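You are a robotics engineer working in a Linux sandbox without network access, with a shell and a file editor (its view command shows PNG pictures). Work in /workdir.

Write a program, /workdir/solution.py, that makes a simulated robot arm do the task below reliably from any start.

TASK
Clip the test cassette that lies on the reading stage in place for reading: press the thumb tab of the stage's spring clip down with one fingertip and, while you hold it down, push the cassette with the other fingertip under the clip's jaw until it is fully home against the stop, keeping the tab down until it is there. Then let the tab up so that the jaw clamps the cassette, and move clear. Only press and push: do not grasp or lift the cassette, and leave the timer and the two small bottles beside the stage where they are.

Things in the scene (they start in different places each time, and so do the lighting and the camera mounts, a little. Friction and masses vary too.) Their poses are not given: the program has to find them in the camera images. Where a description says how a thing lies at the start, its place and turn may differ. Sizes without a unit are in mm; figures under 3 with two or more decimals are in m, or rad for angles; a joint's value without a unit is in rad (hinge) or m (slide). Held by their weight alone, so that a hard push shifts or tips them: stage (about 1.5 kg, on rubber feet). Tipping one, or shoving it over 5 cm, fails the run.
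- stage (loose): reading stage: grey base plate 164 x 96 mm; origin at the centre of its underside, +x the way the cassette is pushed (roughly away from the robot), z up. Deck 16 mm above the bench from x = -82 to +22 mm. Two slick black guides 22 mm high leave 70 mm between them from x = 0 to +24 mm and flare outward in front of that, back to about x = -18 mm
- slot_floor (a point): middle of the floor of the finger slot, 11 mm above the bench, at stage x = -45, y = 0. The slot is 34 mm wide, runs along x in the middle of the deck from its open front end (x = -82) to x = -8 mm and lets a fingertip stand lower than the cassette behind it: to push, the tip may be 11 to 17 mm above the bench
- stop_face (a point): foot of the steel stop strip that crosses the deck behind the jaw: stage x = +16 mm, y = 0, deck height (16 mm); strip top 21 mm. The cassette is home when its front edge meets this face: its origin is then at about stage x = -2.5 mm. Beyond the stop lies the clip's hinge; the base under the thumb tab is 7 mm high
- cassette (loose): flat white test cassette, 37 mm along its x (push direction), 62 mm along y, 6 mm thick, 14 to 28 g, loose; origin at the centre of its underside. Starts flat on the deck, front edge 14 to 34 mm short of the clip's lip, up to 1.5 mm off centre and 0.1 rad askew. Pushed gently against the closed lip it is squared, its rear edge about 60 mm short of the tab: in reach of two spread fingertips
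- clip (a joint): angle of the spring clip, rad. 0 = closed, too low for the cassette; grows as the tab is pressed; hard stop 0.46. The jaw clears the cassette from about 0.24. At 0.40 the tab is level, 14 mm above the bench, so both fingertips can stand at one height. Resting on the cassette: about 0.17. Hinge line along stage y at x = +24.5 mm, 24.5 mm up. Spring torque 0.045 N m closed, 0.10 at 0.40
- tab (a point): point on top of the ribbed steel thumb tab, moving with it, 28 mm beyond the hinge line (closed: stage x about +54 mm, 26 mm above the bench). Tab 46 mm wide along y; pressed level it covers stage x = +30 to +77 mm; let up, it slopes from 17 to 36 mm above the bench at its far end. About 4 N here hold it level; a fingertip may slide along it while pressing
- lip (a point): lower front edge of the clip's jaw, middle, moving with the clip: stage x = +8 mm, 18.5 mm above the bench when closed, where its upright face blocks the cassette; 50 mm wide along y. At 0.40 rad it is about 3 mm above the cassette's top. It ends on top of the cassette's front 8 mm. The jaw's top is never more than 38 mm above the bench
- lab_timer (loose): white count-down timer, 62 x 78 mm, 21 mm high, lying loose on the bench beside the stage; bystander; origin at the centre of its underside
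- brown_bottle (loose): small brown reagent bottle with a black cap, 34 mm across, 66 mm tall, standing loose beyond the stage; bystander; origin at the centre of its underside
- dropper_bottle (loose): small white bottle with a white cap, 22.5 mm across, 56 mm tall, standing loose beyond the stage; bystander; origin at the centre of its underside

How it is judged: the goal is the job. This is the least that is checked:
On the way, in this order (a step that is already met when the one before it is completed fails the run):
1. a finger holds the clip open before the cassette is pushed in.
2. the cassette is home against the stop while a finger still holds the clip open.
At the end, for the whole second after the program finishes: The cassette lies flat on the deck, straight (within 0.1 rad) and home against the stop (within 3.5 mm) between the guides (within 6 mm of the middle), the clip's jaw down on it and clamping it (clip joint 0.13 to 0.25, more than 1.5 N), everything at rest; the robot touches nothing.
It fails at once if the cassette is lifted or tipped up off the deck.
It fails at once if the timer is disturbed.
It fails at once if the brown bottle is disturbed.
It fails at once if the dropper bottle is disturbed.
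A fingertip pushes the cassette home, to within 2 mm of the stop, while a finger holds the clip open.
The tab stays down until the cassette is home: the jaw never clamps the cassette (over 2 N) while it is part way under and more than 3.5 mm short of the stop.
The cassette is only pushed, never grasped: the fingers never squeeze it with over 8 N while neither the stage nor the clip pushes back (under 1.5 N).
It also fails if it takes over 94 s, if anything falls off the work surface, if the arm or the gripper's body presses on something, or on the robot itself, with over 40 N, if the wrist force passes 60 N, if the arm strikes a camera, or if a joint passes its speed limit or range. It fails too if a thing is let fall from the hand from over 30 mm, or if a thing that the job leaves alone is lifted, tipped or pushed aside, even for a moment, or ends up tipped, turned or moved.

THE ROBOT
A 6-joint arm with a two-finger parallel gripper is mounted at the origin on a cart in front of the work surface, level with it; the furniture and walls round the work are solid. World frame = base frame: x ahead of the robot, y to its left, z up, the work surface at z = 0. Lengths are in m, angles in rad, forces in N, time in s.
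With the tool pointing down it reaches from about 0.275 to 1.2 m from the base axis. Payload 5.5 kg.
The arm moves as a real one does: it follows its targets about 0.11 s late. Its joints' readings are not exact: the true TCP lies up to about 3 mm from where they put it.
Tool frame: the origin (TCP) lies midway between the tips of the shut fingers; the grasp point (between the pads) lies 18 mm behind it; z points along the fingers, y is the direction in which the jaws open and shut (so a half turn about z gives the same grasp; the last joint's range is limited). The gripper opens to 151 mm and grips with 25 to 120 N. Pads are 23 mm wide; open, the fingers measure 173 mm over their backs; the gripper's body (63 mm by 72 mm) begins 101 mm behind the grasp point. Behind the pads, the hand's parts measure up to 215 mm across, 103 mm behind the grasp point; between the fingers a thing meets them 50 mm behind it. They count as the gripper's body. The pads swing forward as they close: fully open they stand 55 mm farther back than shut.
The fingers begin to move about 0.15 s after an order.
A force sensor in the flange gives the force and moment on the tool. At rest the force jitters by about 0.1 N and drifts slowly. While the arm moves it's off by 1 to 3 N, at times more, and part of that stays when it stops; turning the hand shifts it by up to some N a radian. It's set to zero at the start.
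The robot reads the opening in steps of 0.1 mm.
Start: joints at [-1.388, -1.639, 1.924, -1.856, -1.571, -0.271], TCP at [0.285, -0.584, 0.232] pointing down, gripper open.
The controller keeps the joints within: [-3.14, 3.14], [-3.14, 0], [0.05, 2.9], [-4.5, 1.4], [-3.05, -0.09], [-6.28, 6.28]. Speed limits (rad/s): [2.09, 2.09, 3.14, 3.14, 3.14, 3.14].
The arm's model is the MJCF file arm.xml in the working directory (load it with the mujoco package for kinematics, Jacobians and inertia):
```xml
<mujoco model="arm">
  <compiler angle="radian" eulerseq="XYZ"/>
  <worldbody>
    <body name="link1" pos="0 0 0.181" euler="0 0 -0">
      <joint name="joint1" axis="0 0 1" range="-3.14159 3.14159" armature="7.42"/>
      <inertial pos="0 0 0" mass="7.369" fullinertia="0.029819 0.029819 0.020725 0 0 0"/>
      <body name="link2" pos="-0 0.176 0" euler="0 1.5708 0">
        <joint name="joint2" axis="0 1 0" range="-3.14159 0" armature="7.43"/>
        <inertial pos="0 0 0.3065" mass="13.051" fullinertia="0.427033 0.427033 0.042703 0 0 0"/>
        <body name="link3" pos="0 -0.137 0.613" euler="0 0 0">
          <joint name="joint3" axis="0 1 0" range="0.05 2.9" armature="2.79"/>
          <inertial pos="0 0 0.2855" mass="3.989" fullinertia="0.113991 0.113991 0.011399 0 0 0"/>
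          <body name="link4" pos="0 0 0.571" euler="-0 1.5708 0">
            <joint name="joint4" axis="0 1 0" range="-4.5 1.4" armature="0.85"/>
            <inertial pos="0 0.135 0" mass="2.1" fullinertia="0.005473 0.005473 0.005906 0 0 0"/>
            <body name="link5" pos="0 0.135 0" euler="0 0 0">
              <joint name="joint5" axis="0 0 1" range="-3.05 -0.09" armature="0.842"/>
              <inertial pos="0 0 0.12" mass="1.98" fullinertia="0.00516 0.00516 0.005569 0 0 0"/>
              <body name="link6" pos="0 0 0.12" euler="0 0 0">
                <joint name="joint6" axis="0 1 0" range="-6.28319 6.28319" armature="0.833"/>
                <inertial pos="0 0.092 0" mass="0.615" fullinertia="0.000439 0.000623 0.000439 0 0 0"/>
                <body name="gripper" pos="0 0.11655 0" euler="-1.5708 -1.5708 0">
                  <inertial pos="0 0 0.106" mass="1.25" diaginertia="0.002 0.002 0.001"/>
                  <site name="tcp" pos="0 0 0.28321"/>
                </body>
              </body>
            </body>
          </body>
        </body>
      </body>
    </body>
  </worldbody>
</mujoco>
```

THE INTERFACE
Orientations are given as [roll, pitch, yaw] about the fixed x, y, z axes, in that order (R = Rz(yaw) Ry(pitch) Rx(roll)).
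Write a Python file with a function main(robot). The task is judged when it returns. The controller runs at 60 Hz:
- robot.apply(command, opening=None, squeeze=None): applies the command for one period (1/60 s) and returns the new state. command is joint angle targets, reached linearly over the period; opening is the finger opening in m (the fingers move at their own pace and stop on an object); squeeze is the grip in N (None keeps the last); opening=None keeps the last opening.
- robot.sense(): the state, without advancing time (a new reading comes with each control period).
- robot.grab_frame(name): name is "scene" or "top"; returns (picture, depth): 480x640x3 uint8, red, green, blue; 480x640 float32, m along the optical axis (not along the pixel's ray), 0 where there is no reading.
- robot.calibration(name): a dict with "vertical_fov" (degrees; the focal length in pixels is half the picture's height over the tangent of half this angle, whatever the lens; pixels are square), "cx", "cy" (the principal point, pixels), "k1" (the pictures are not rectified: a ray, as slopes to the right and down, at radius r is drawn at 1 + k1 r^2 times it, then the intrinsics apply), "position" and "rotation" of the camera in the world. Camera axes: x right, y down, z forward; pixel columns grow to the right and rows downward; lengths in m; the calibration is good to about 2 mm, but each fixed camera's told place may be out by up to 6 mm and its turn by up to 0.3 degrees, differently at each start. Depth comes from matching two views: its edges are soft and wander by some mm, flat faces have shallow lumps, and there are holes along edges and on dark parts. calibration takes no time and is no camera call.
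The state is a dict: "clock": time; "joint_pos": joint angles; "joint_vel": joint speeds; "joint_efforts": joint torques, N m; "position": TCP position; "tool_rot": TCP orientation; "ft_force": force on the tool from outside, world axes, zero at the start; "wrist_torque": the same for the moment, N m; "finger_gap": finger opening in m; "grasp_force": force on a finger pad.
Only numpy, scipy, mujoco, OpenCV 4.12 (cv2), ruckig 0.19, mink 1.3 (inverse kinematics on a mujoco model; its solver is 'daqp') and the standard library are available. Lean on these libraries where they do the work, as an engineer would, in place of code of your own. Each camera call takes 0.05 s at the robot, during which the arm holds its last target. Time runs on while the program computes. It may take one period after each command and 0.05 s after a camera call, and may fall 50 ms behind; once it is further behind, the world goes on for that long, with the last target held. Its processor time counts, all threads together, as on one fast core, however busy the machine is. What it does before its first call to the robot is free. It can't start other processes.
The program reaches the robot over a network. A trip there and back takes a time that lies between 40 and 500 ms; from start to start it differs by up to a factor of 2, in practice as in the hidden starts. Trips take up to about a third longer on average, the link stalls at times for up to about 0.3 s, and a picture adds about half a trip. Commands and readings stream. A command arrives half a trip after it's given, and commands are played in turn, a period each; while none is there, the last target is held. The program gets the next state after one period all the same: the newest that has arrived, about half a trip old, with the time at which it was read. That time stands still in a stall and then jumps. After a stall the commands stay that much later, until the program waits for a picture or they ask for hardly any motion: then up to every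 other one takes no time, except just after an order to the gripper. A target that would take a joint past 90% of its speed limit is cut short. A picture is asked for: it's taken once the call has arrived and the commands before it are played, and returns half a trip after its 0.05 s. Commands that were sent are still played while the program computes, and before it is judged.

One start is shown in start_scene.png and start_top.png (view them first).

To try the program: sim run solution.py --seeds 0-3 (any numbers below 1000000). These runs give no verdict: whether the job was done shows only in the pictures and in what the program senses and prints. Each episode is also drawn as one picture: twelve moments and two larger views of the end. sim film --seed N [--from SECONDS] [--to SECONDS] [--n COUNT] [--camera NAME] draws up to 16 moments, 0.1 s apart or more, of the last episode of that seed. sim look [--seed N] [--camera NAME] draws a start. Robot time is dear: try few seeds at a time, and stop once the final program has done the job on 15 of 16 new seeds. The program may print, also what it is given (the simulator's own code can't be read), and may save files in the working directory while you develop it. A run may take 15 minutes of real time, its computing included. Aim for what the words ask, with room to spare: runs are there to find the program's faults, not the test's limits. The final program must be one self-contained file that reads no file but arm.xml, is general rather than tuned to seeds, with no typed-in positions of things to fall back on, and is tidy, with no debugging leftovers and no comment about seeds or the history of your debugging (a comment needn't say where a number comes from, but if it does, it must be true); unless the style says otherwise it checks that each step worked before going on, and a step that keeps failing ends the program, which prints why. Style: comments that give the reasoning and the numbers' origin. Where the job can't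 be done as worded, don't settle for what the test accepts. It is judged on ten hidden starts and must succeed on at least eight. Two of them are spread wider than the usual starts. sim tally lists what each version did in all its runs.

View /workdir/start_scene.png

View /workdir/start_top.png

```bash
cd /workdir; ls -la; cat arm.xml; sim --help; sim run --help; sim look --help; sim film --help; nproc; python3 -V
```

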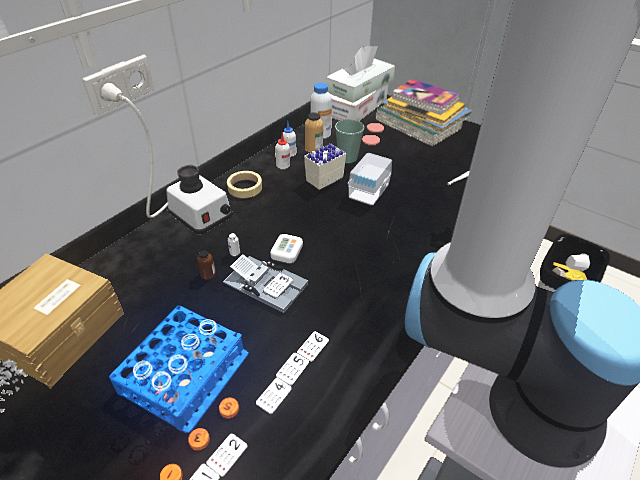

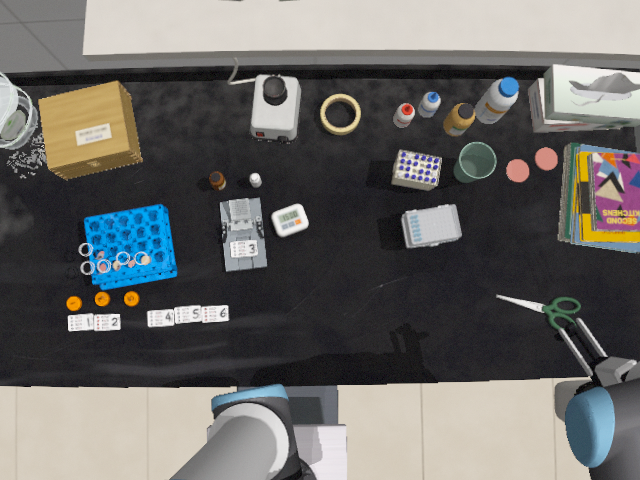

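```text
total 996
drwxr-xr-x  3 agent agent   4096 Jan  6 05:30 .
drwxr-xr-x 23 root  root    4096 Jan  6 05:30 ..
-rw-r--r--  1 agent agent   1917 Jan  1  1970 arm.xml
drwxr-xr-x  2 agent agent   4096 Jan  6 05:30 pics
-rw-r--r--  1 agent agent 519201 Jan  1  1970 start_scene.png
-rw-r--r--  1 agent agent 479965 Jan  1  1970 start_top.png
<mujoco model="arm">
  <compiler angle="radian" eulerseq="XYZ"/>
  <worldbody>
    <body name="link1" pos="0 0 0.181" euler="0 0 -0">
      <joint name="joint1" axis="0 0 1" range="-3.14159 3.14159" armature="7.42"/>
      <inertial pos="0 0 0" mass="7.369" fullinertia="0.029819 0.029819 0.020725 0 0 0"/>
      <body name="link2" pos="-0 0.176 0" euler="0 1.5708 0">
        <joint name="joint2" axis="0 1 0" range="-3.14159 0" armature="7.43"/>
        <inertial pos="0 0 0.3065" mass="13.051" fullinertia="0.427033 0.427033 0.042703 0 0 0"/>
        <body name="link3" pos="0 -0.137 0.613" euler="0 0 0">
          <joint name="joint3" axis="0 1 0" range="0.05 2.9" armature="2.79"/>
          <inertial pos="0 0 0.2855" mass="3.989" fullinertia="0.113991 0.113991 0.011399 0 0 0"/>
          <body name="link4" pos="0 0 0.571" euler="-0 1.5708 0">
            <joint name="joint4" axis="0 1 0" range="-4.5 1.4" armature="0.85"/>
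            <inertial pos="0 0.135 0" mass="2.1" fullinertia="0.005473 0.005473 0.005906 0 0 0"/>
            <body name="link5" pos="0 0.135 0" euler="0 0 0">
              <joint name="joint5" axis="0 0 1" range="-3.05 -0.09" armature="0.842"/>
              <inertial pos="0 0 0.12" mass="1.98" fullinertia="0.00516 0.00516 0.005569 0 0 0"/>
              <body name="link6" pos="0 0 0.12" euler="0 0 0">
                <joint name="joint6" axis="0 1 0" range="-6.28319 6.28319" armature="0.833"/>
                <inertial pos="0 0.092 0" mass="0.615" fullinertia="0.000439 0.000623 0.000439 0 0 0"/>
                <body name="gripper" pos="0 0.11655 0" euler="-1.5708 -1.5708 0">
                  <inertial pos="0 0 0.106" mass="1.25" diaginertia="0.002 0.002 0.001"/>
                  <site name="tcp" pos="0 0 0.28321"/>
                </body>
              </body>
            </body>
          </body>
        </body>
      </body>
    </body>
  </worldbody>
</mujoco>usage: sim [-h] {run,look,film,tally} ...

positional arguments:
  {run,look,film,tally}

options:
  -h, --help            show this help message and exit
usage: sim run [-h] [--seeds SEEDS] [--film] program

positional arguments:
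  program

options:
  -h, --help     show this help message and exit
  --seeds SEEDS
  --film
usage: sim look [-h] [--seed SEED] [--camera CAMERA]

options:
  -h, --help       show this help message and exit
  --seed SEED
  --camera CAMERA
usage: sim film [-h] [--seed SEED] [--from START] [--to STOP] [--n N]
                [--camera CAMERA]

options:
  -h, --help       show this help message and exit
  --seed SEED
  --from START
  --to STOP
  --n N
  --camera CAMERA
4
Python 3.13.15
```

```bash
cd /workdir; mkdir -p data; cat > cap.py <<'E'
import numpy as np, pickle, time, os
def main(robot):
    s=robot.sense(); print(s)
    out={'cal':{n:robot.calibration(n) for n in('top','scene')}}
    for n in('top','scene'):
        out[n]=[]
        for i in range(4):
            out[n].append(robot.grab_frame(n)); print(n,robot.sense()['clock'])
    k=len(os.listdir('data'))
    pickle.dump(out,open(f'data/cap_{time.time_ns()}.pkl','wb'))
    print(out['cal'])
E
sim run cap.py --seeds 0-2; ls data pics; sim tally
```

```text
seed 0: ran (7.91 s)
  peaks (forces smoothed over 0.04 s; joint_speed as a share of its limit): {'wrist_N': 0.04, 'joint_speed': 0.0}
  printed:
    {'clock': 0.0, 'joint_pos': array([-1.38800157, -1.63870064,  1.92420283, -1.85629947, -1.57079875,
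           -0.27100404]), 'joint_vel': array([ 5.50000733e-04, -1.74740522e-04, -6.48981091e-04,  2.19323264e-06,
           -2.86460321e-04, -1.47806244e-04]), 'joint_efforts': array([ 3.80168194e-02, -4.03815385e+01, -4.71444619e+01, -4.56661481e+00,
            3.33410256e-03,  1.94617717e-02]), 'position': array([ 0.28494673, -0.5842295 ,  0.23200932]), 'tool_rot': array([ 3.14159007e+00, -2.60969447e-07, -1.11699753e+00]), 'ft_force': array([0., 0., 0.]), 'wrist_torque': array([-4.26050118e-05, -5.99466128e-04,  3.62623295e-04]), 'grasp_force': 0.0, 'finger_gap': 0.150792}
    top 0.5417
    top 1.4
    top 2.175
    top 2.9833
    scene 3.7583
    scene 4.6083
    scene 5.4583
    scene 6.3417
    {'top': {'vertical_fov': 44.525666443718464, 'cx': 317.2067725788538, 'cy': 232.83289688416292, 'k1': -0.11485605050789785, 'position': array([ 0.42802794, -0.06423831,  1.35477865]), 'rotation': array([-3.01939543e+00, -1.91904539e-03, -1.56814605e+00])}, 'scene': {'vertical_fov': 53.963410617696226, 'cx': 317.4895081818196, 'cy': 237.63762976733082, 'k1': -0.02201104025638825, 'position': array([0.09398654, 0.53707312, 0.78060846]), 'rotation': array([-2.32387361,  0.01925163, -2.53105594])}}
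seed 1: ran (5.39 s)
  peaks (forces smoothed over 0.04 s; joint_speed as a share of its limit): {'wrist_N': 0.04, 'joint_speed': 0.0}
  printed:
    {'clock': 0.0, 'joint_pos': array([-1.3879997 , -1.63869892,  1.92420023, -1.85630133, -1.57079822,
           -0.27099909]), 'joint_vel': array([ 7.31690799e-05,  1.61392538e-04, -5.47281120e-04,  2.60474747e-04,
            1.04041333e-03,  4.53845800e-04]), 'joint_efforts': array([ 4.85521664e-02, -4.04452457e+01, -4.71204166e+01, -4.55939990e+00,
            5.70198860e-02,  4.52704905e-02]), 'position': array([ 0.28494845, -0.58423118,  0.23201021]), 'tool_rot': array([ 3.14158984e+00, -3.05703237e-06, -1.11700061e+00]), 'ft_force': array([0., 0., 0.]), 'wrist_torque': array([0.00694815, 0.00463184, 0.00261814]), 'grasp_force': 0.0, 'finger_gap': 0.150792}
    top 0.3583
    top 0.7917
    top 1.4083
    top 1.9083
    scene 2.3833
    scene 2.8917
    scene 3.4
    scene 3.9333
    {'top': {'vertical_fov': 44.525666443718464, 'cx': 317.2067725788538, 'cy': 232.83289688416292, 'k1': -0.11485605050789785, 'position': array([ 0.42780417, -0.07492891,  1.35029489]), 'rotation': array([-3.0439    , -0.00472489, -1.59002884])}, 'scene': {'vertical_fov': 53.963410617696226, 'cx': 317.4895081818196, 'cy': 237.63762976733082, 'k1': -0.02201104025638825, 'position': array([0.11015765, 0.55545796, 0.78327761]), 'rotation': array([-2.32429812,  0.00452199, -2.47853912])}}
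seed 2: ran (5.86 s)
  peaks (forces smoothed over 0.04 s; joint_speed as a share of its limit): {'wrist_N': 0.04, 'joint_speed': 0.0}
  printed:
    {'clock': 0.0, 'joint_pos': array([-1.38799718, -1.63869886,  1.92420143, -1.85629964, -1.57080025,
           -0.27099759]), 'joint_vel': array([-1.28187132e-05, -2.69120117e-04,  4.80027724e-04,  5.37959504e-04,
            7.06300595e-04, -6.54826894e-04]), 'joint_efforts': array([ 3.81913484e-02, -4.04880703e+01, -4.71463605e+01, -4.56758333e+00,
            7.74242558e-03, -3.49671747e-02]), 'position': array([ 0.28494888, -0.58422929,  0.23200916]), 'tool_rot': array([ 3.14158867e+00,  3.33149729e-07, -1.11699959e+00]), 'ft_force': array([0., 0., 0.]), 'wrist_torque': array([-0.00010666,  0.00100941,  0.00076119]), 'grasp_force': 0.0, 'finger_gap': 0.150792}
    top 0.3583
    top 0.9583
    top 1.5
    top 2.1333
    scene 2.6833
    scene 3.2583
    scene 3.85
    scene 4.3417
    {'top': {'vertical_fov': 44.525666443718464, 'cx': 317.2067725788538, 'cy': 232.83289688416292, 'k1': -0.11485605050789785, 'position': array([ 0.41407609, -0.08245347,  1.37916386]), 'rotation': array([-3.0230822 ,  0.00632552, -1.60007125])}, 'scene': {'vertical_fov': 53.963410617696226, 'cx': 317.4895081818196, 'cy': 237.63762976733082, 'k1': -0.02201104025638825, 'position': array([0.08932159, 0.53677315, 0.78920063]), 'rotation': array([-2.32772221e+00, -7.13238789e-04, -2.49083284e+00])}}
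3 run
data:
cap_1799213469276912432.pkl
cap_1799213469331132619.pkl
cap_1799213470133706811.pkl

pics:
version 1, cap.py: 3 runs, on seeds 0-2; peak wrist force 0 N, highest fall 0 mm, largest shift of a thing to be left alone 0 mm
The program as it stands hasn't run.
```

```bash
cd /workdir; cat > v.py <<'E'
import numpy as np, pickle, glob, cv2
from scipy.spatial.transform import Rotation as Ro
def load(i): return pickle.load(open(sorted(glob.glob('data/cap_*'))[i],'rb'))
def proj(c,P):
    R=Ro.from_euler('xyz',c['rotation']).as_matrix(); f=240/np.tan(np.radians(c['vertical_fov'])/2)
    q=(P-c['position'])@R; s=q[...,:2]/q[...,2:]; s=s*(1+c['k1']*(s**2).sum(-1,keepdims=True))
    return s*f+[c['cx'],c['cy']]
def cloud(c,d):
    R=Ro.from_euler('xyz',c['rotation']).as_matrix(); f=240/np.tan(np.radians(c['vertical_fov'])/2)
    u,v=np.meshgrid(np.arange(640),np.arange(480)); s0=np.stack([(u-c['cx'])/f,(v-c['cy'])/f],-1); s=s0.copy()
    for _ in range(8): s=s0/(1+c['k1']*(s**2).sum(-1,keepdims=True))
    return np.concatenate([s,np.ones((480,640,1))],-1)*d[...,None]@R.T+c['position']
if __name__=='__main__':
  rows=[]
  for i in range(3):
    D=load(i); row=[]
    for n in('top','scene'):
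        c=D['cal'][n]; im=np.mean([f[0] for f in D[n]],0).astype(np.uint8); ds=np.array([f[1] for f in D[n]]); d=ds.sum(0)/np.maximum((ds>0).sum(0),1)
        cv2.imwrite(f'pics/full{i}{n}.png',im[...,::-1])
        u,v=proj(c,np.array([.55,.1,0.])).astype(int); print(u,v)
        z=cloud(c,d)[...,2]; zi=cv2.applyColorMap(np.clip((z+.01)/.06*255,0,255).astype(np.uint8),cv2.COLORMAP_TURBO); zi[d==0]=0
        for a in (im[...,::-1],zi): row.append(cv2.resize(a[v-80:v+80,u-80:u+80],None,fx=3,fy=3,interpolation=cv2.INTER_CUBIC))
    rows.append(np.hstack(row))
  cv2.imwrite('pics/a.png',np.vstack(rows))
E
python3 v.py; sim look --seed 3; ls pics
```

View /workdir/pics/a.png

```text
242 247
269 305
237 238
287 304
245 251
265 307
picture: /workdir/pics/look_1.png
a.png
full0scene.png
full0top.png
full1scene.png
full1top.png
full2scene.png
full2top.png
look_1.png
```

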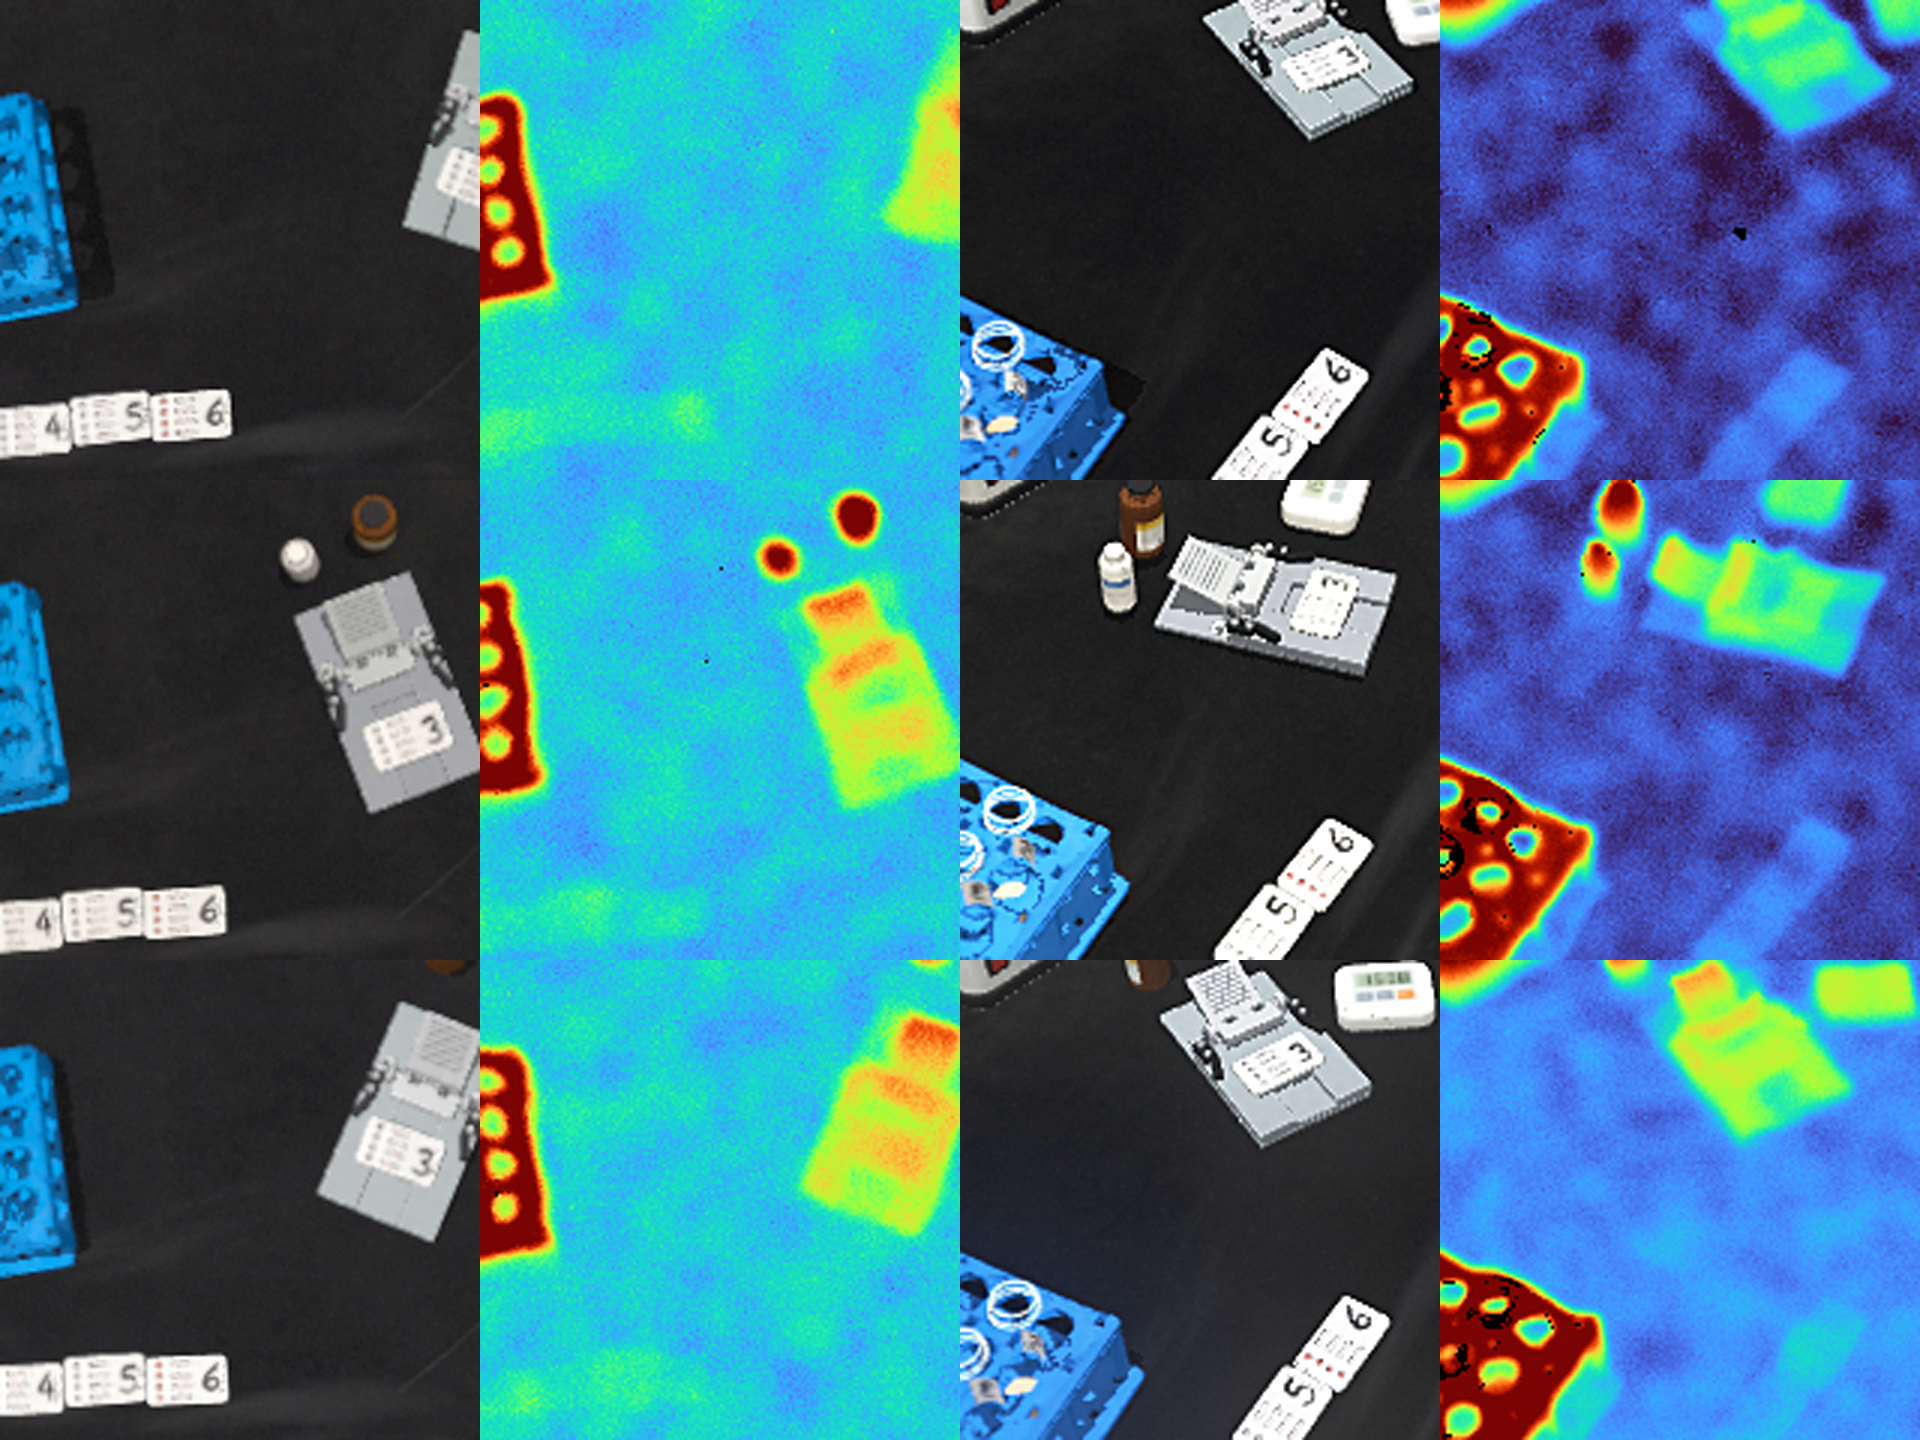

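View /workdir/pics/look_1.png

```bash
cd /workdir; sim look --seed 3 --camera foo; cat > v2.py <<'E'
from v import *
rows=[]
for i,p in enumerate([(.6,-.06),(.58,-.02),(.59,-.03)]):
    D=load(i); row=[]
    for n in('top','scene'):
        c=D['cal'][n]; im=np.mean([f[0] for f in D[n]],0).astype(np.uint8)
        u,v=proj(c,np.array([*p,0.02])).astype(int)
        row.append(cv2.resize(im[v-55:v+55,u-55:u+55,::-1],None,fx=6,fy=6,interpolation=cv2.INTER_CUBIC))
    rows.append(np.vstack(row))
cv2.imwrite('pics/a.png',np.hstack(rows))
E
python3 v2.py
```

View /workdir/pics/a.png

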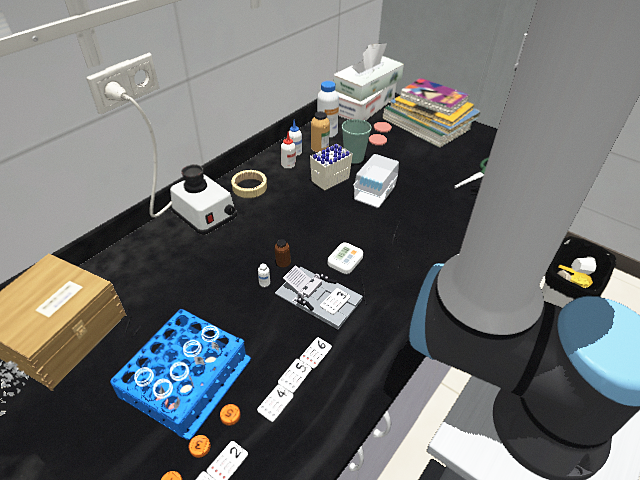

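```text
refused: cameras: scene, top
```

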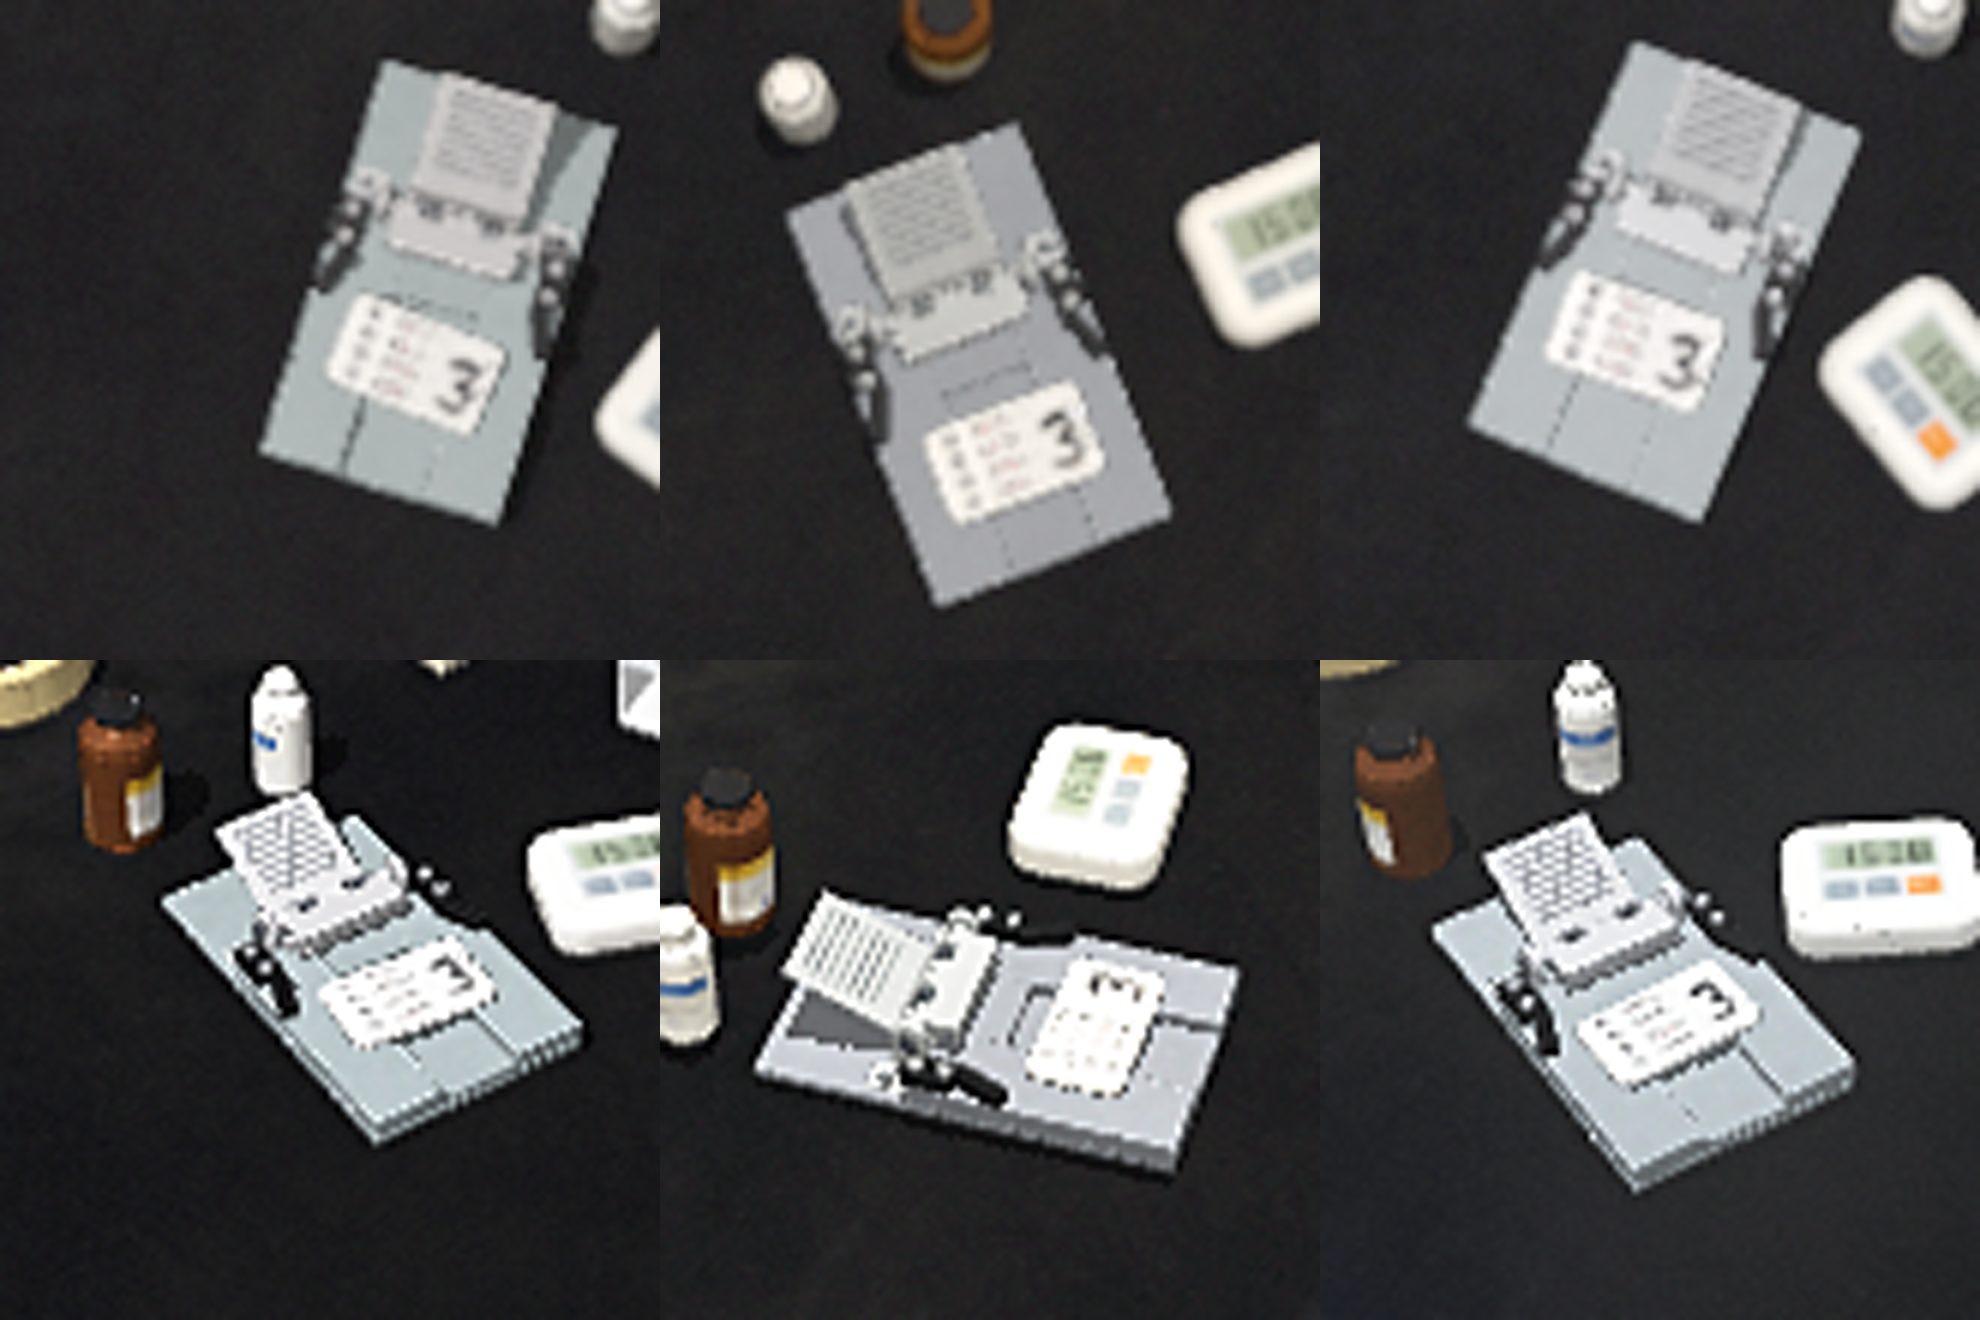

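```bash
cd /workdir; cat > vis.py <<'E'
import cv2
import numpy as np
from scipy.ndimage import map_coordinates
from scipy.optimize import least_squares
from scipy.spatial.transform import Rotation

MM = 1e-3
HALF_LENGTH, HALF_WIDTH = 82*MM, 48*MM
DECK_Z=16*MM; BASE_Z=7*MM
CASSETTE_LENGTH, CASSETTE_WIDTH, CASSETTE_TOP = 37*MM, 62*MM, 22*MM

class Failure(Exception):
    pass

def to_world(pose, points):
    return Rotation.from_euler("z", pose[2]).apply(np.reshape(points, (-1, 3))).reshape(np.shape(points)) + [pose[0], pose[1], 0]

class View:
    def __init__(self, cal, picture, depth):
        self.grey = picture.astype(np.float32).mean(axis=2)
        self.depth = depth
        self.origin = np.asarray(cal["position"])
        self.axes = Rotation.from_euler("xyz", cal["rotation"]).as_matrix()
        self.focal = depth.shape[0] / 2 / np.tan(np.radians(cal["vertical_fov"]) / 2)
        self.centre = np.array([cal["cx"], cal["cy"]])
        self.k1 = cal["k1"]

    def project(self, points):
        local = (points - self.origin) @ self.axes
        slope = local[..., :2] / local[..., 2:]
        return self.centre + self.focal * slope * (1 + self.k1 * (slope**2).sum(-1, keepdims=True))

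    def brightness(self, points):
        pixel = self.project(points)
        return map_coordinates(self.grey, [pixel[..., 1], pixel[..., 0]], order=1, mode="nearest")

    def cloud(self):
        rows, cols = np.nonzero(self.depth)
        drawn = (np.stack([cols, rows], -1) - self.centre) / self.focal
        slope = drawn
        for _ in range(5):
            slope = drawn / (1 + self.k1 * (slope**2).sum(-1, keepdims=True))
        local = np.column_stack([slope, np.ones(len(slope))]) * self.depth[rows, cols, None]
        return local @ self.axes.T + self.origin

CELL=4*MM
MAP_LOW=np.array([0.25,-0.6]); MAP_SHAPE=(175,300)
def height_map(view):
    points = view.cloud()
    cell = np.round((points[:, :2] - MAP_LOW) / CELL).astype(int)
    inside = ((cell >= 0) & (cell < MAP_SHAPE)).all(axis=1) & (points[:,2]>-0.03)
    points, cell = points[inside], cell[inside]
    design = np.column_stack([points[:, :2], np.ones(len(points))])
    plane = np.array([0, 0, np.median(points[:, 2])])
    for band in (10*MM, 6*MM, 4*MM):
        bench = np.abs(points[:, 2] - design @ plane) < band
        plane = np.linalg.lstsq(design[bench], points[bench, 2], rcond=None)[0]
    flat = np.ravel_multi_index(cell.T, MAP_SHAPE)
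    count = np.bincount(flat, minlength=np.prod(MAP_SHAPE))
    total = np.bincount(flat, points[:, 2] - design @ plane, minlength=np.prod(MAP_SHAPE))
    view.plane=plane
    return (total / np.maximum(count, 1)).reshape(MAP_SHAPE).astype(np.float32)

def stage_relief(x, y):
    x, y = x / MM, np.abs(y) / MM
    z = np.where(x < 22, 16.0, 7.0)
    z = np.where((x < -8) & (y < 17), 11, z)
    z = np.where((x > -53) & (x < -16) & (y < 31), 21, z)
    z = np.where((x > 8) & (x < 30) & (y < 25), 28, z)
    z = np.where((x >= 30) & (x < 77) & (y < 23), 17 + (x - 30) * 19 / 47, z)
    return np.where((np.abs(x) < 82) & (y < 48), z, 0) * MM

def search_stage(heights):
    reach = 28
    u, v = np.mgrid[-reach:reach + 1, -reach:reach + 1] * CELL
    heights=np.minimum(heights,0.06)
    best = (np.inf, None)
    for yaw in np.arange(-1.5, 1.51, 0.06):
        x, y = np.cos(yaw) * u + np.sin(yaw) * v, np.cos(yaw) * v - np.sin(yaw) * u
        relief = cv2.GaussianBlur(stage_relief(x, y).astype(np.float32), (0, 0), 1)
        mask = ((np.abs(x) < HALF_LENGTH + 12*MM) & (np.abs(y) < HALF_WIDTH + 12*MM)).astype(np.float32)
        error = cv2.matchTemplate(heights, relief, cv2.TM_SQDIFF, mask=mask) / mask.sum()
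        cell = np.unravel_index(error.argmin(), error.shape)
        if error[cell] < best[0]:
            best = (error[cell], np.array([*(MAP_LOW + (np.array(cell) + reach) * CELL), yaw]))
    return best[1], np.sqrt(best[0])

def outline():
    pts=[];nor=[]
    for s in(-1,1):
        for x in np.arange(-78,-27,3): pts.append((x,48*s,16)); nor.append((0,s,0))
        for x in np.arange(42,79,3): pts.append((x,48*s,7)); nor.append((0,s,0))
        for y in np.arange(21,46,3): pts.append((-82,y*s,16)); nor.append((-1,0,0))
        for y in np.arange(30,46,3): pts.append((82,y*s,7)); nor.append((1,0,0))
    return np.array(pts)*MM,np.array(nor,float)

def fit_edges(view, pose, points, normals, spans, far_only=False):
    for span in spans:
        steps = np.arange(-span, span + 1e-6, 0.25*MM)
        rays = to_world(pose, points[:, None] + steps[:, None] * normals[:, None])
        profile = view.brightness(rays)
        drop = np.maximum(profile[:, :-8] - profile[:, 8:], 0)
        weight = np.maximum(drop - 0.5*drop.max(axis=1, keepdims=True),0)+1e-9
        offset = (weight * steps[4:-4]).sum(axis=1) / weight.sum(axis=1)
        good = drop.max(axis=1) > 8
        lever = points[:, 0] * normals[:, 1] - points[:, 1] * normals[:, 0]
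        design = np.column_stack([normals[:, :2], lever])[good]
        fit = least_squares(lambda p: design @ p - offset[good], np.zeros(3), loss="cauchy", f_scale=1*MM, x_scale=[1,1,10],gtol=None)
        pose = np.array([*to_world(pose, [*fit.x[:2], 0])[:2], pose[2] + fit.x[2]])
    return pose, np.sum(np.abs(fit.fun) < 1.5*MM) / len(points), fit.fun
E
cat > t1.py <<'E'
from vis import *
import v,time,glob
np.set_printoptions(precision=4,suppress=True,linewidth=200)
rows=[]
for i in range(len(glob.glob('data/cap_*'))):
    D=v.load(i)
    for k in range(2):
        t=time.process_time()
        T=View(D['cal']['top'],*D['top'][k]); S=View(D['cal']['scene'],*D['scene'][k])
        h=height_map(T); p,e=search_stage(h); height_map(S)
        pt,q,r=fit_edges(T,p,*outline(),(12*MM,6*MM,5*MM))
        ps,q2,r2=fit_edges(S,pt,*outline(),(16*MM,8*MM,5*MM))
        print(i,p,e,pt,q,ps,q2,T.plane,S.plane,time.process_time()-t)
    x,y=np.mgrid[110:-110:-.5,70:-70:-.5]*MM
    row=[]
    for V,pp in((T,pt),(S,ps)):
        im=V.brightness(to_world(pp,np.stack([x,y,x*0+.016],-1))).astype(np.uint8); im=cv2.cvtColor(im,cv2.COLOR_GRAY2BGR)
        cv2.rectangle(im,(140-96,220-164),(140+96,220+164),(0,0,255)); row.append(im)
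    rows.append(np.hstack(row))
cv2.imwrite('pics/a.png',np.hstack(rows))
E
python3 t1.py
```

View /workdir/pics/a.png

```text
0 [ 0.622 -0.1   -0.3  ] 0.0032664742 [ 0.6191 -0.1    -0.3268] 0.9666666666666667 [ 0.6094 -0.0899 -0.3274] 0.8333333333333334 [0.0021 0.0026 0.0055] [ 0.0017  0.0046 -0.0075] 0.9136918660000001
0 [ 0.622 -0.1   -0.36 ] 0.0036284612 [ 0.6192 -0.1    -0.3269] 0.9666666666666667 [ 0.6094 -0.0899 -0.3276] 0.8333333333333334 [0.0023 0.0027 0.0054] [ 0.0017  0.0048 -0.0073] 0.92983207
1 [ 0.574 -0.016  0.36 ] 0.0033618945 [ 0.5715 -0.0134  0.3584] 1.0 [ 0.5767 -0.0161  0.3664] 0.9444444444444444 [-0.001   0.0035  0.0063] [ 0.002   0.0032 -0.0064] 0.9553458399999997
1 [ 0.574 -0.016  0.36 ] 0.0032766426 [ 0.5715 -0.0134  0.3587] 1.0 [ 0.5767 -0.0161  0.3665] 0.9555555555555556 [-0.0007  0.0034  0.0061] [ 0.0028  0.003  -0.0068] 0.99920396
2 [ 0.614 -0.036 -0.36 ] 0.0034824794 [ 0.6135 -0.0342 -0.3908] 1.0 [ 0.604  -0.0347 -0.3911] 0.8777777777777778 [-0.0007  0.0001  0.0073] [-0.0035  0.0043  0.0025] 0.9622941300000001
2 [ 0.618 -0.036 -0.36 ] 0.003093927 [ 0.6135 -0.0341 -0.3908] 1.0 [ 0.604  -0.0347 -0.3908] 0.8777777777777778 [-0.0007  0.0004  0.0073] [-0.0035  0.0042  0.0026] 0.98022732
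```

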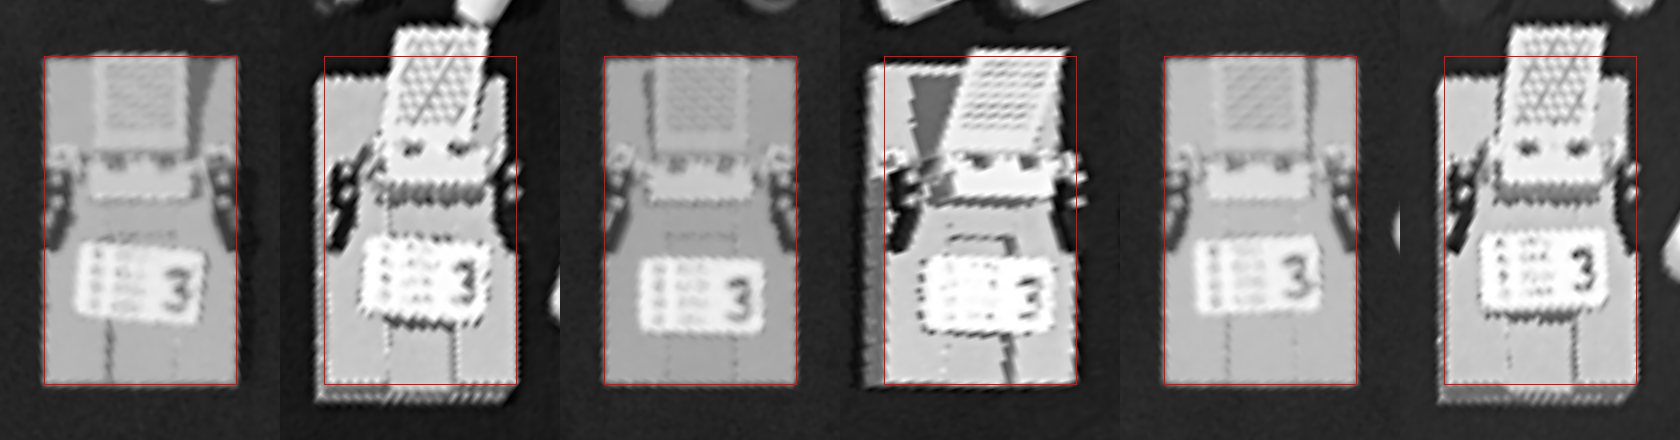

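```bash
cd /workdir; python3 - <<'E'
s=open('vis.py').read()
s=s.replace('''CELL=4*MM''','''    def level(self):
        points = self.cloud()[::7]
        points = points[(np.abs(points[:,2])<0.03)&(points[:,0]>0.3)&(points[:,0]<0.9)&(np.abs(points[:,1])<0.5)]
        design = np.column_stack([points[:, :2] - self.origin[:2], np.ones(len(points))])
        plane = np.array([0, 0, np.median(points[:, 2])])
        for band in (10*MM, 6*MM, 4*MM):
            bench = np.abs(points[:, 2] - design @ plane) < band
            plane = np.linalg.lstsq(design[bench], points[bench, 2], rcond=None)[0]
        self.axes = Rotation.from_rotvec([-plane[1], plane[0], 0]).as_matrix() @ self.axes
        self.origin = self.origin - [0,0,plane[2]+(self.origin[2]-plane[2])*0]
        return plane

CELL=4*MM''')
open('vis.py','w').write(s)
E
cat > t2.py <<'E'
from vis import *
import v,time,glob
np.set_printoptions(precision=4,suppress=True,linewidth=200)
for i in range(3):
    D=v.load(i)
    T=View(D['cal']['top'],*D['top'][0]); S=View(D['cal']['scene'],*D['scene'][0])
    print(T.level(),T.level(),S.level(),S.level())
    h=height_map(T); p,e=search_stage(h)
    pt,q,r=fit_edges(T,p,*outline(),(12*MM,6*MM,5*MM))
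    ps,q2,r2=fit_edges(S,pt,*outline(),(16*MM,8*MM,5*MM))
    print(i,p,e,pt,q,ps,q2)
E
python3 t2.py
cat > mot.py <<'E'
import mink, mujoco, pickle, time
from ruckig import InputParameter, Ruckig, Trajectory
DT=1/60
LOG=[]
class Arm:
    def __init__(self, robot):
        self.robot=robot
        model=mujoco.MjModel.from_xml_path("arm.xml")
        self.config=mink.Configuration(model)
        self.task=mink.FrameTask("tcp","site",position_cost=1.0,orientation_cost=0.3)
        self.state=robot.sense()
        self.config.update(self.state["joint_pos"])
        self.position=np.array(self.state["position"]); self.yaw=self.state["tool_rot"][2]
        self.opening=None; self.tag=''
    def step(self, position=None, yaw=None):
        if position is not None:
            self.position=np.array(position)
            if yaw is not None: self.yaw=yaw
            self.task.set_target(mink.SE3.from_rotation_and_translation(mink.SO3.from_rpy_radians(np.pi,0,self.yaw),self.position))
            for _ in range(2):
                self.config.integrate_inplace(mink.solve_ik(self.config,[self.task],DT,"daqp",damping=1e-9,limits=[]),DT)
        self.state=self.robot.apply(self.config.q,opening=self.opening)
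        s=self.state
        LOG.append((self.tag,np.r_[s['clock'],self.position,s['position'],s['ft_force'],s['wrist_torque'],s['finger_gap'],s['grasp_force'],s['joint_efforts']]))
    def move(self, goal, speed, yaw=None, acc=0.5):
        start=np.r_[self.position,self.yaw]; end=np.r_[goal,self.yaw if yaw is None else yaw]
        length=max(np.linalg.norm(end[:3]-start[:3]),0.3*abs(end[3]-start[3]),1e-6)
        inp=InputParameter(1); inp.target_position=[length]; inp.max_velocity=[speed]; inp.max_acceleration=[acc]; inp.max_jerk=[acc*5]
        tr=Trajectory(1); Ruckig(1).calculate(inp,tr)
        for t in np.arange(DT,tr.duration+DT,DT):
            p=start+(end-start)*tr.at_time(min(t,tr.duration))[0][0]/length
            self.step(p[:3],p[3])
    def hold(self,t):
        F=[]
        for _ in range(int(t/DT)): self.step(); F.append(self.state['ft_force'])
        return np.mean(F[-12:],0)
    def probe(self,d,dist,speed=4*MM,lead=0.8*MM,thr=3.0):
        f0=self.hold(1.2); p0=self.position.copy(); m0=self.state['position'].copy(); s=0
        while s<dist:
            got=(self.state['position']-m0)@d
            if -(self.state['ft_force']-f0)@d>thr:
                hit=self.state['position'].copy(); print(self.tag,'hit',got,s,self.state['clock'])
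                self.hold(0.8); print(self.state['ft_force']-f0,(self.state['position']-m0)@d)
                self.move(self.position-d*3*MM,0.004)
                return hit
            s=max(s,min(s+speed*DT,got+lead)); self.step(p0+d*s)
        print(self.tag,'no hit')
E
cat > e1_main.py <<'E'
def main(robot):
    np.set_printoptions(precision=4,suppress=True,linewidth=200)
    arm=Arm(robot); pics=[]
    try:
        T=View(robot.calibration('top'),*robot.grab_frame('top')); S=View(robot.calibration('scene'),*robot.grab_frame('scene'))
        T.level();S.level()
        p,e=search_stage(height_map(T))
        pt,q,r=fit_edges(T,p,*outline(),(12*MM,6*MM,5*MM)); ps,q2,r2=fit_edges(S,pt,*outline(),(16*MM,8*MM,5*MM))
        pose=np.r_[(pt[:2]+ps[:2])/2,pt[2]]; print(pt,ps,pose)
        W=lambda x,y,z: to_world(pose,np.array([x,y,z])*MM)
        ex,ey,ez=[W(*v)-W(0,0,0) for v in np.eye(3)*1000]
        L=lambda p: np.array([(p-W(0,0,0))@v for v in(ex,ey,ez)])/MM
        arm.opening=0.082; arm.tag='go'
        arm.move(W(-150,0,150),0.4,pose[2]-np.pi/2)
        arm.move(W(-150,0,20),0.1); arm.hold(1)
        print('gap',arm.state['finger_gap'],L(arm.state['position']))
        pics.append(robot.grab_frame('scene')); pics.append(robot.grab_frame('top'))
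        arm.move(W(-150,0,-3),0.05); arm.tag='bench'
        h=arm.probe(-ez,16*MM); zb=L(h)[2]; print(L(h),arm.state['finger_gap'])
        arm.tag='mv'; arm.move(W(-150,0,zb+11),0.05); arm.move(W(-143,20,zb+11),0.05); arm.tag='front'
        h=arm.probe(ex,20*MM); xf=L(h)[0]; print(L(h),arm.state['finger_gap'])
        arm.tag='mv'; arm.move(W(xf-3,20,zb+20),0.05); arm.move(W(xf+10,25,zb+19),0.05); arm.tag='deck'
        h=arm.probe(-ez,8*MM); print(L(h))
        arm.tag='mv'; arm.move(W(xf+10,0,zb+19),0.05); arm.tag='slot'
        h=arm.probe(-ez,5.5*MM)
        if h is None:
            pics.append(robot.grab_frame('scene'))
            arm.tag='left'; h=arm.probe(ey,13*MM); print(L(h))
            arm.tag='right'; h=arm.probe(-ey,13*MM); print(L(h))
        arm.tag='up'; arm.move(arm.position+[0,0,.1],0.1); arm.hold(1)
    finally:
        pickle.dump(dict(log=LOG,pics=pics,pose=pose,cal={n:robot.calibration(n) for n in('top','scene')}),open(f'data/log_{time.time_ns()}.pkl','wb'))
E
cat vis.py mot.py e1_main.py > e1.py; sim run e1.py --seeds 1
```

```text
[0.0017 0.0029 0.0062] [-0.  0.  0.] [ 0.0018  0.0048 -0.0048] [-0.  0.  0.]
0 [ 0.622 -0.104 -0.3  ] 0.0032345373 [ 0.6161 -0.104  -0.3271] 1.0 [ 0.6121 -0.0995 -0.321 ] 0.9
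[-0.0024  0.0042  0.0057] [-0.0001  0.0001  0.    ] [ 0.0016  0.0032 -0.0042] [-0.  0.  0.]
1 [ 0.578 -0.02   0.36 ] 0.0032245251 [ 0.5743 -0.0193  0.3584] 1.0 [ 0.5783 -0.0225  0.3672] 0.9777777777777777
[-0.0012  0.0008  0.0069] [-0. -0.  0.] [-0.0037  0.0046  0.0048] [-0.0001  0.      0.    ]
2 [ 0.618 -0.036 -0.36 ] 0.003467006 [ 0.6144 -0.0355 -0.3906] 1.0 [ 0.6065 -0.038  -0.3924] 0.8888888888888888
seed 1: ran (53.59 s, 0.29 s of it while the program computed)
  peaks (forces smoothed over 0.04 s; joint_speed as a share of its limit): {'wrist_N': 37.39, 'joint_speed': 0.35}
  printed:
    [ 0.5742 -0.0192  0.3584] [ 0.5775 -0.0227  0.368 ] [ 0.5758 -0.021   0.3584]
    gap 0.081984 [-149.9976   -0.0022   19.9999]
    bench hit 0.007472424887874392 0.008158233486050905 13.95
    [-13.0302   9.9499  33.797 ] 0.007630743421996844
    [-149.9776   -0.0338  -10.473 ] 0.081984
    front hit 0.009382479813993438 0.010164277054893067 23.7167
    [-8.7333 -2.4975  6.9249] 0.009637822805501921
    [-133.6146   20.0056    0.4806] 0.081984
    deck hit 0.002718984586236647 0.00350056758558368 29.6
    [-11.4539   4.86    21.5373] 0.003035927726219392
    [-123.5804   24.9748    5.8079]
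    slot no hit
    left hit 0.003116333019804089 0.003906169487786117 40.4583
    [ 1.6081 -3.3702 -1.7023] 0.0034599177952466843
    [-123.579     3.1145    3.1534]
    right hit 0.0074678847613819845 0.008262562724565778 47.925
    [-1.665   5.2711  3.4918] 0.007662516739508534
    [-123.6348   -6.5635    2.8852]
seed 1 drawn, picture: /workdir/pics/film_4_1.png
1 run
```

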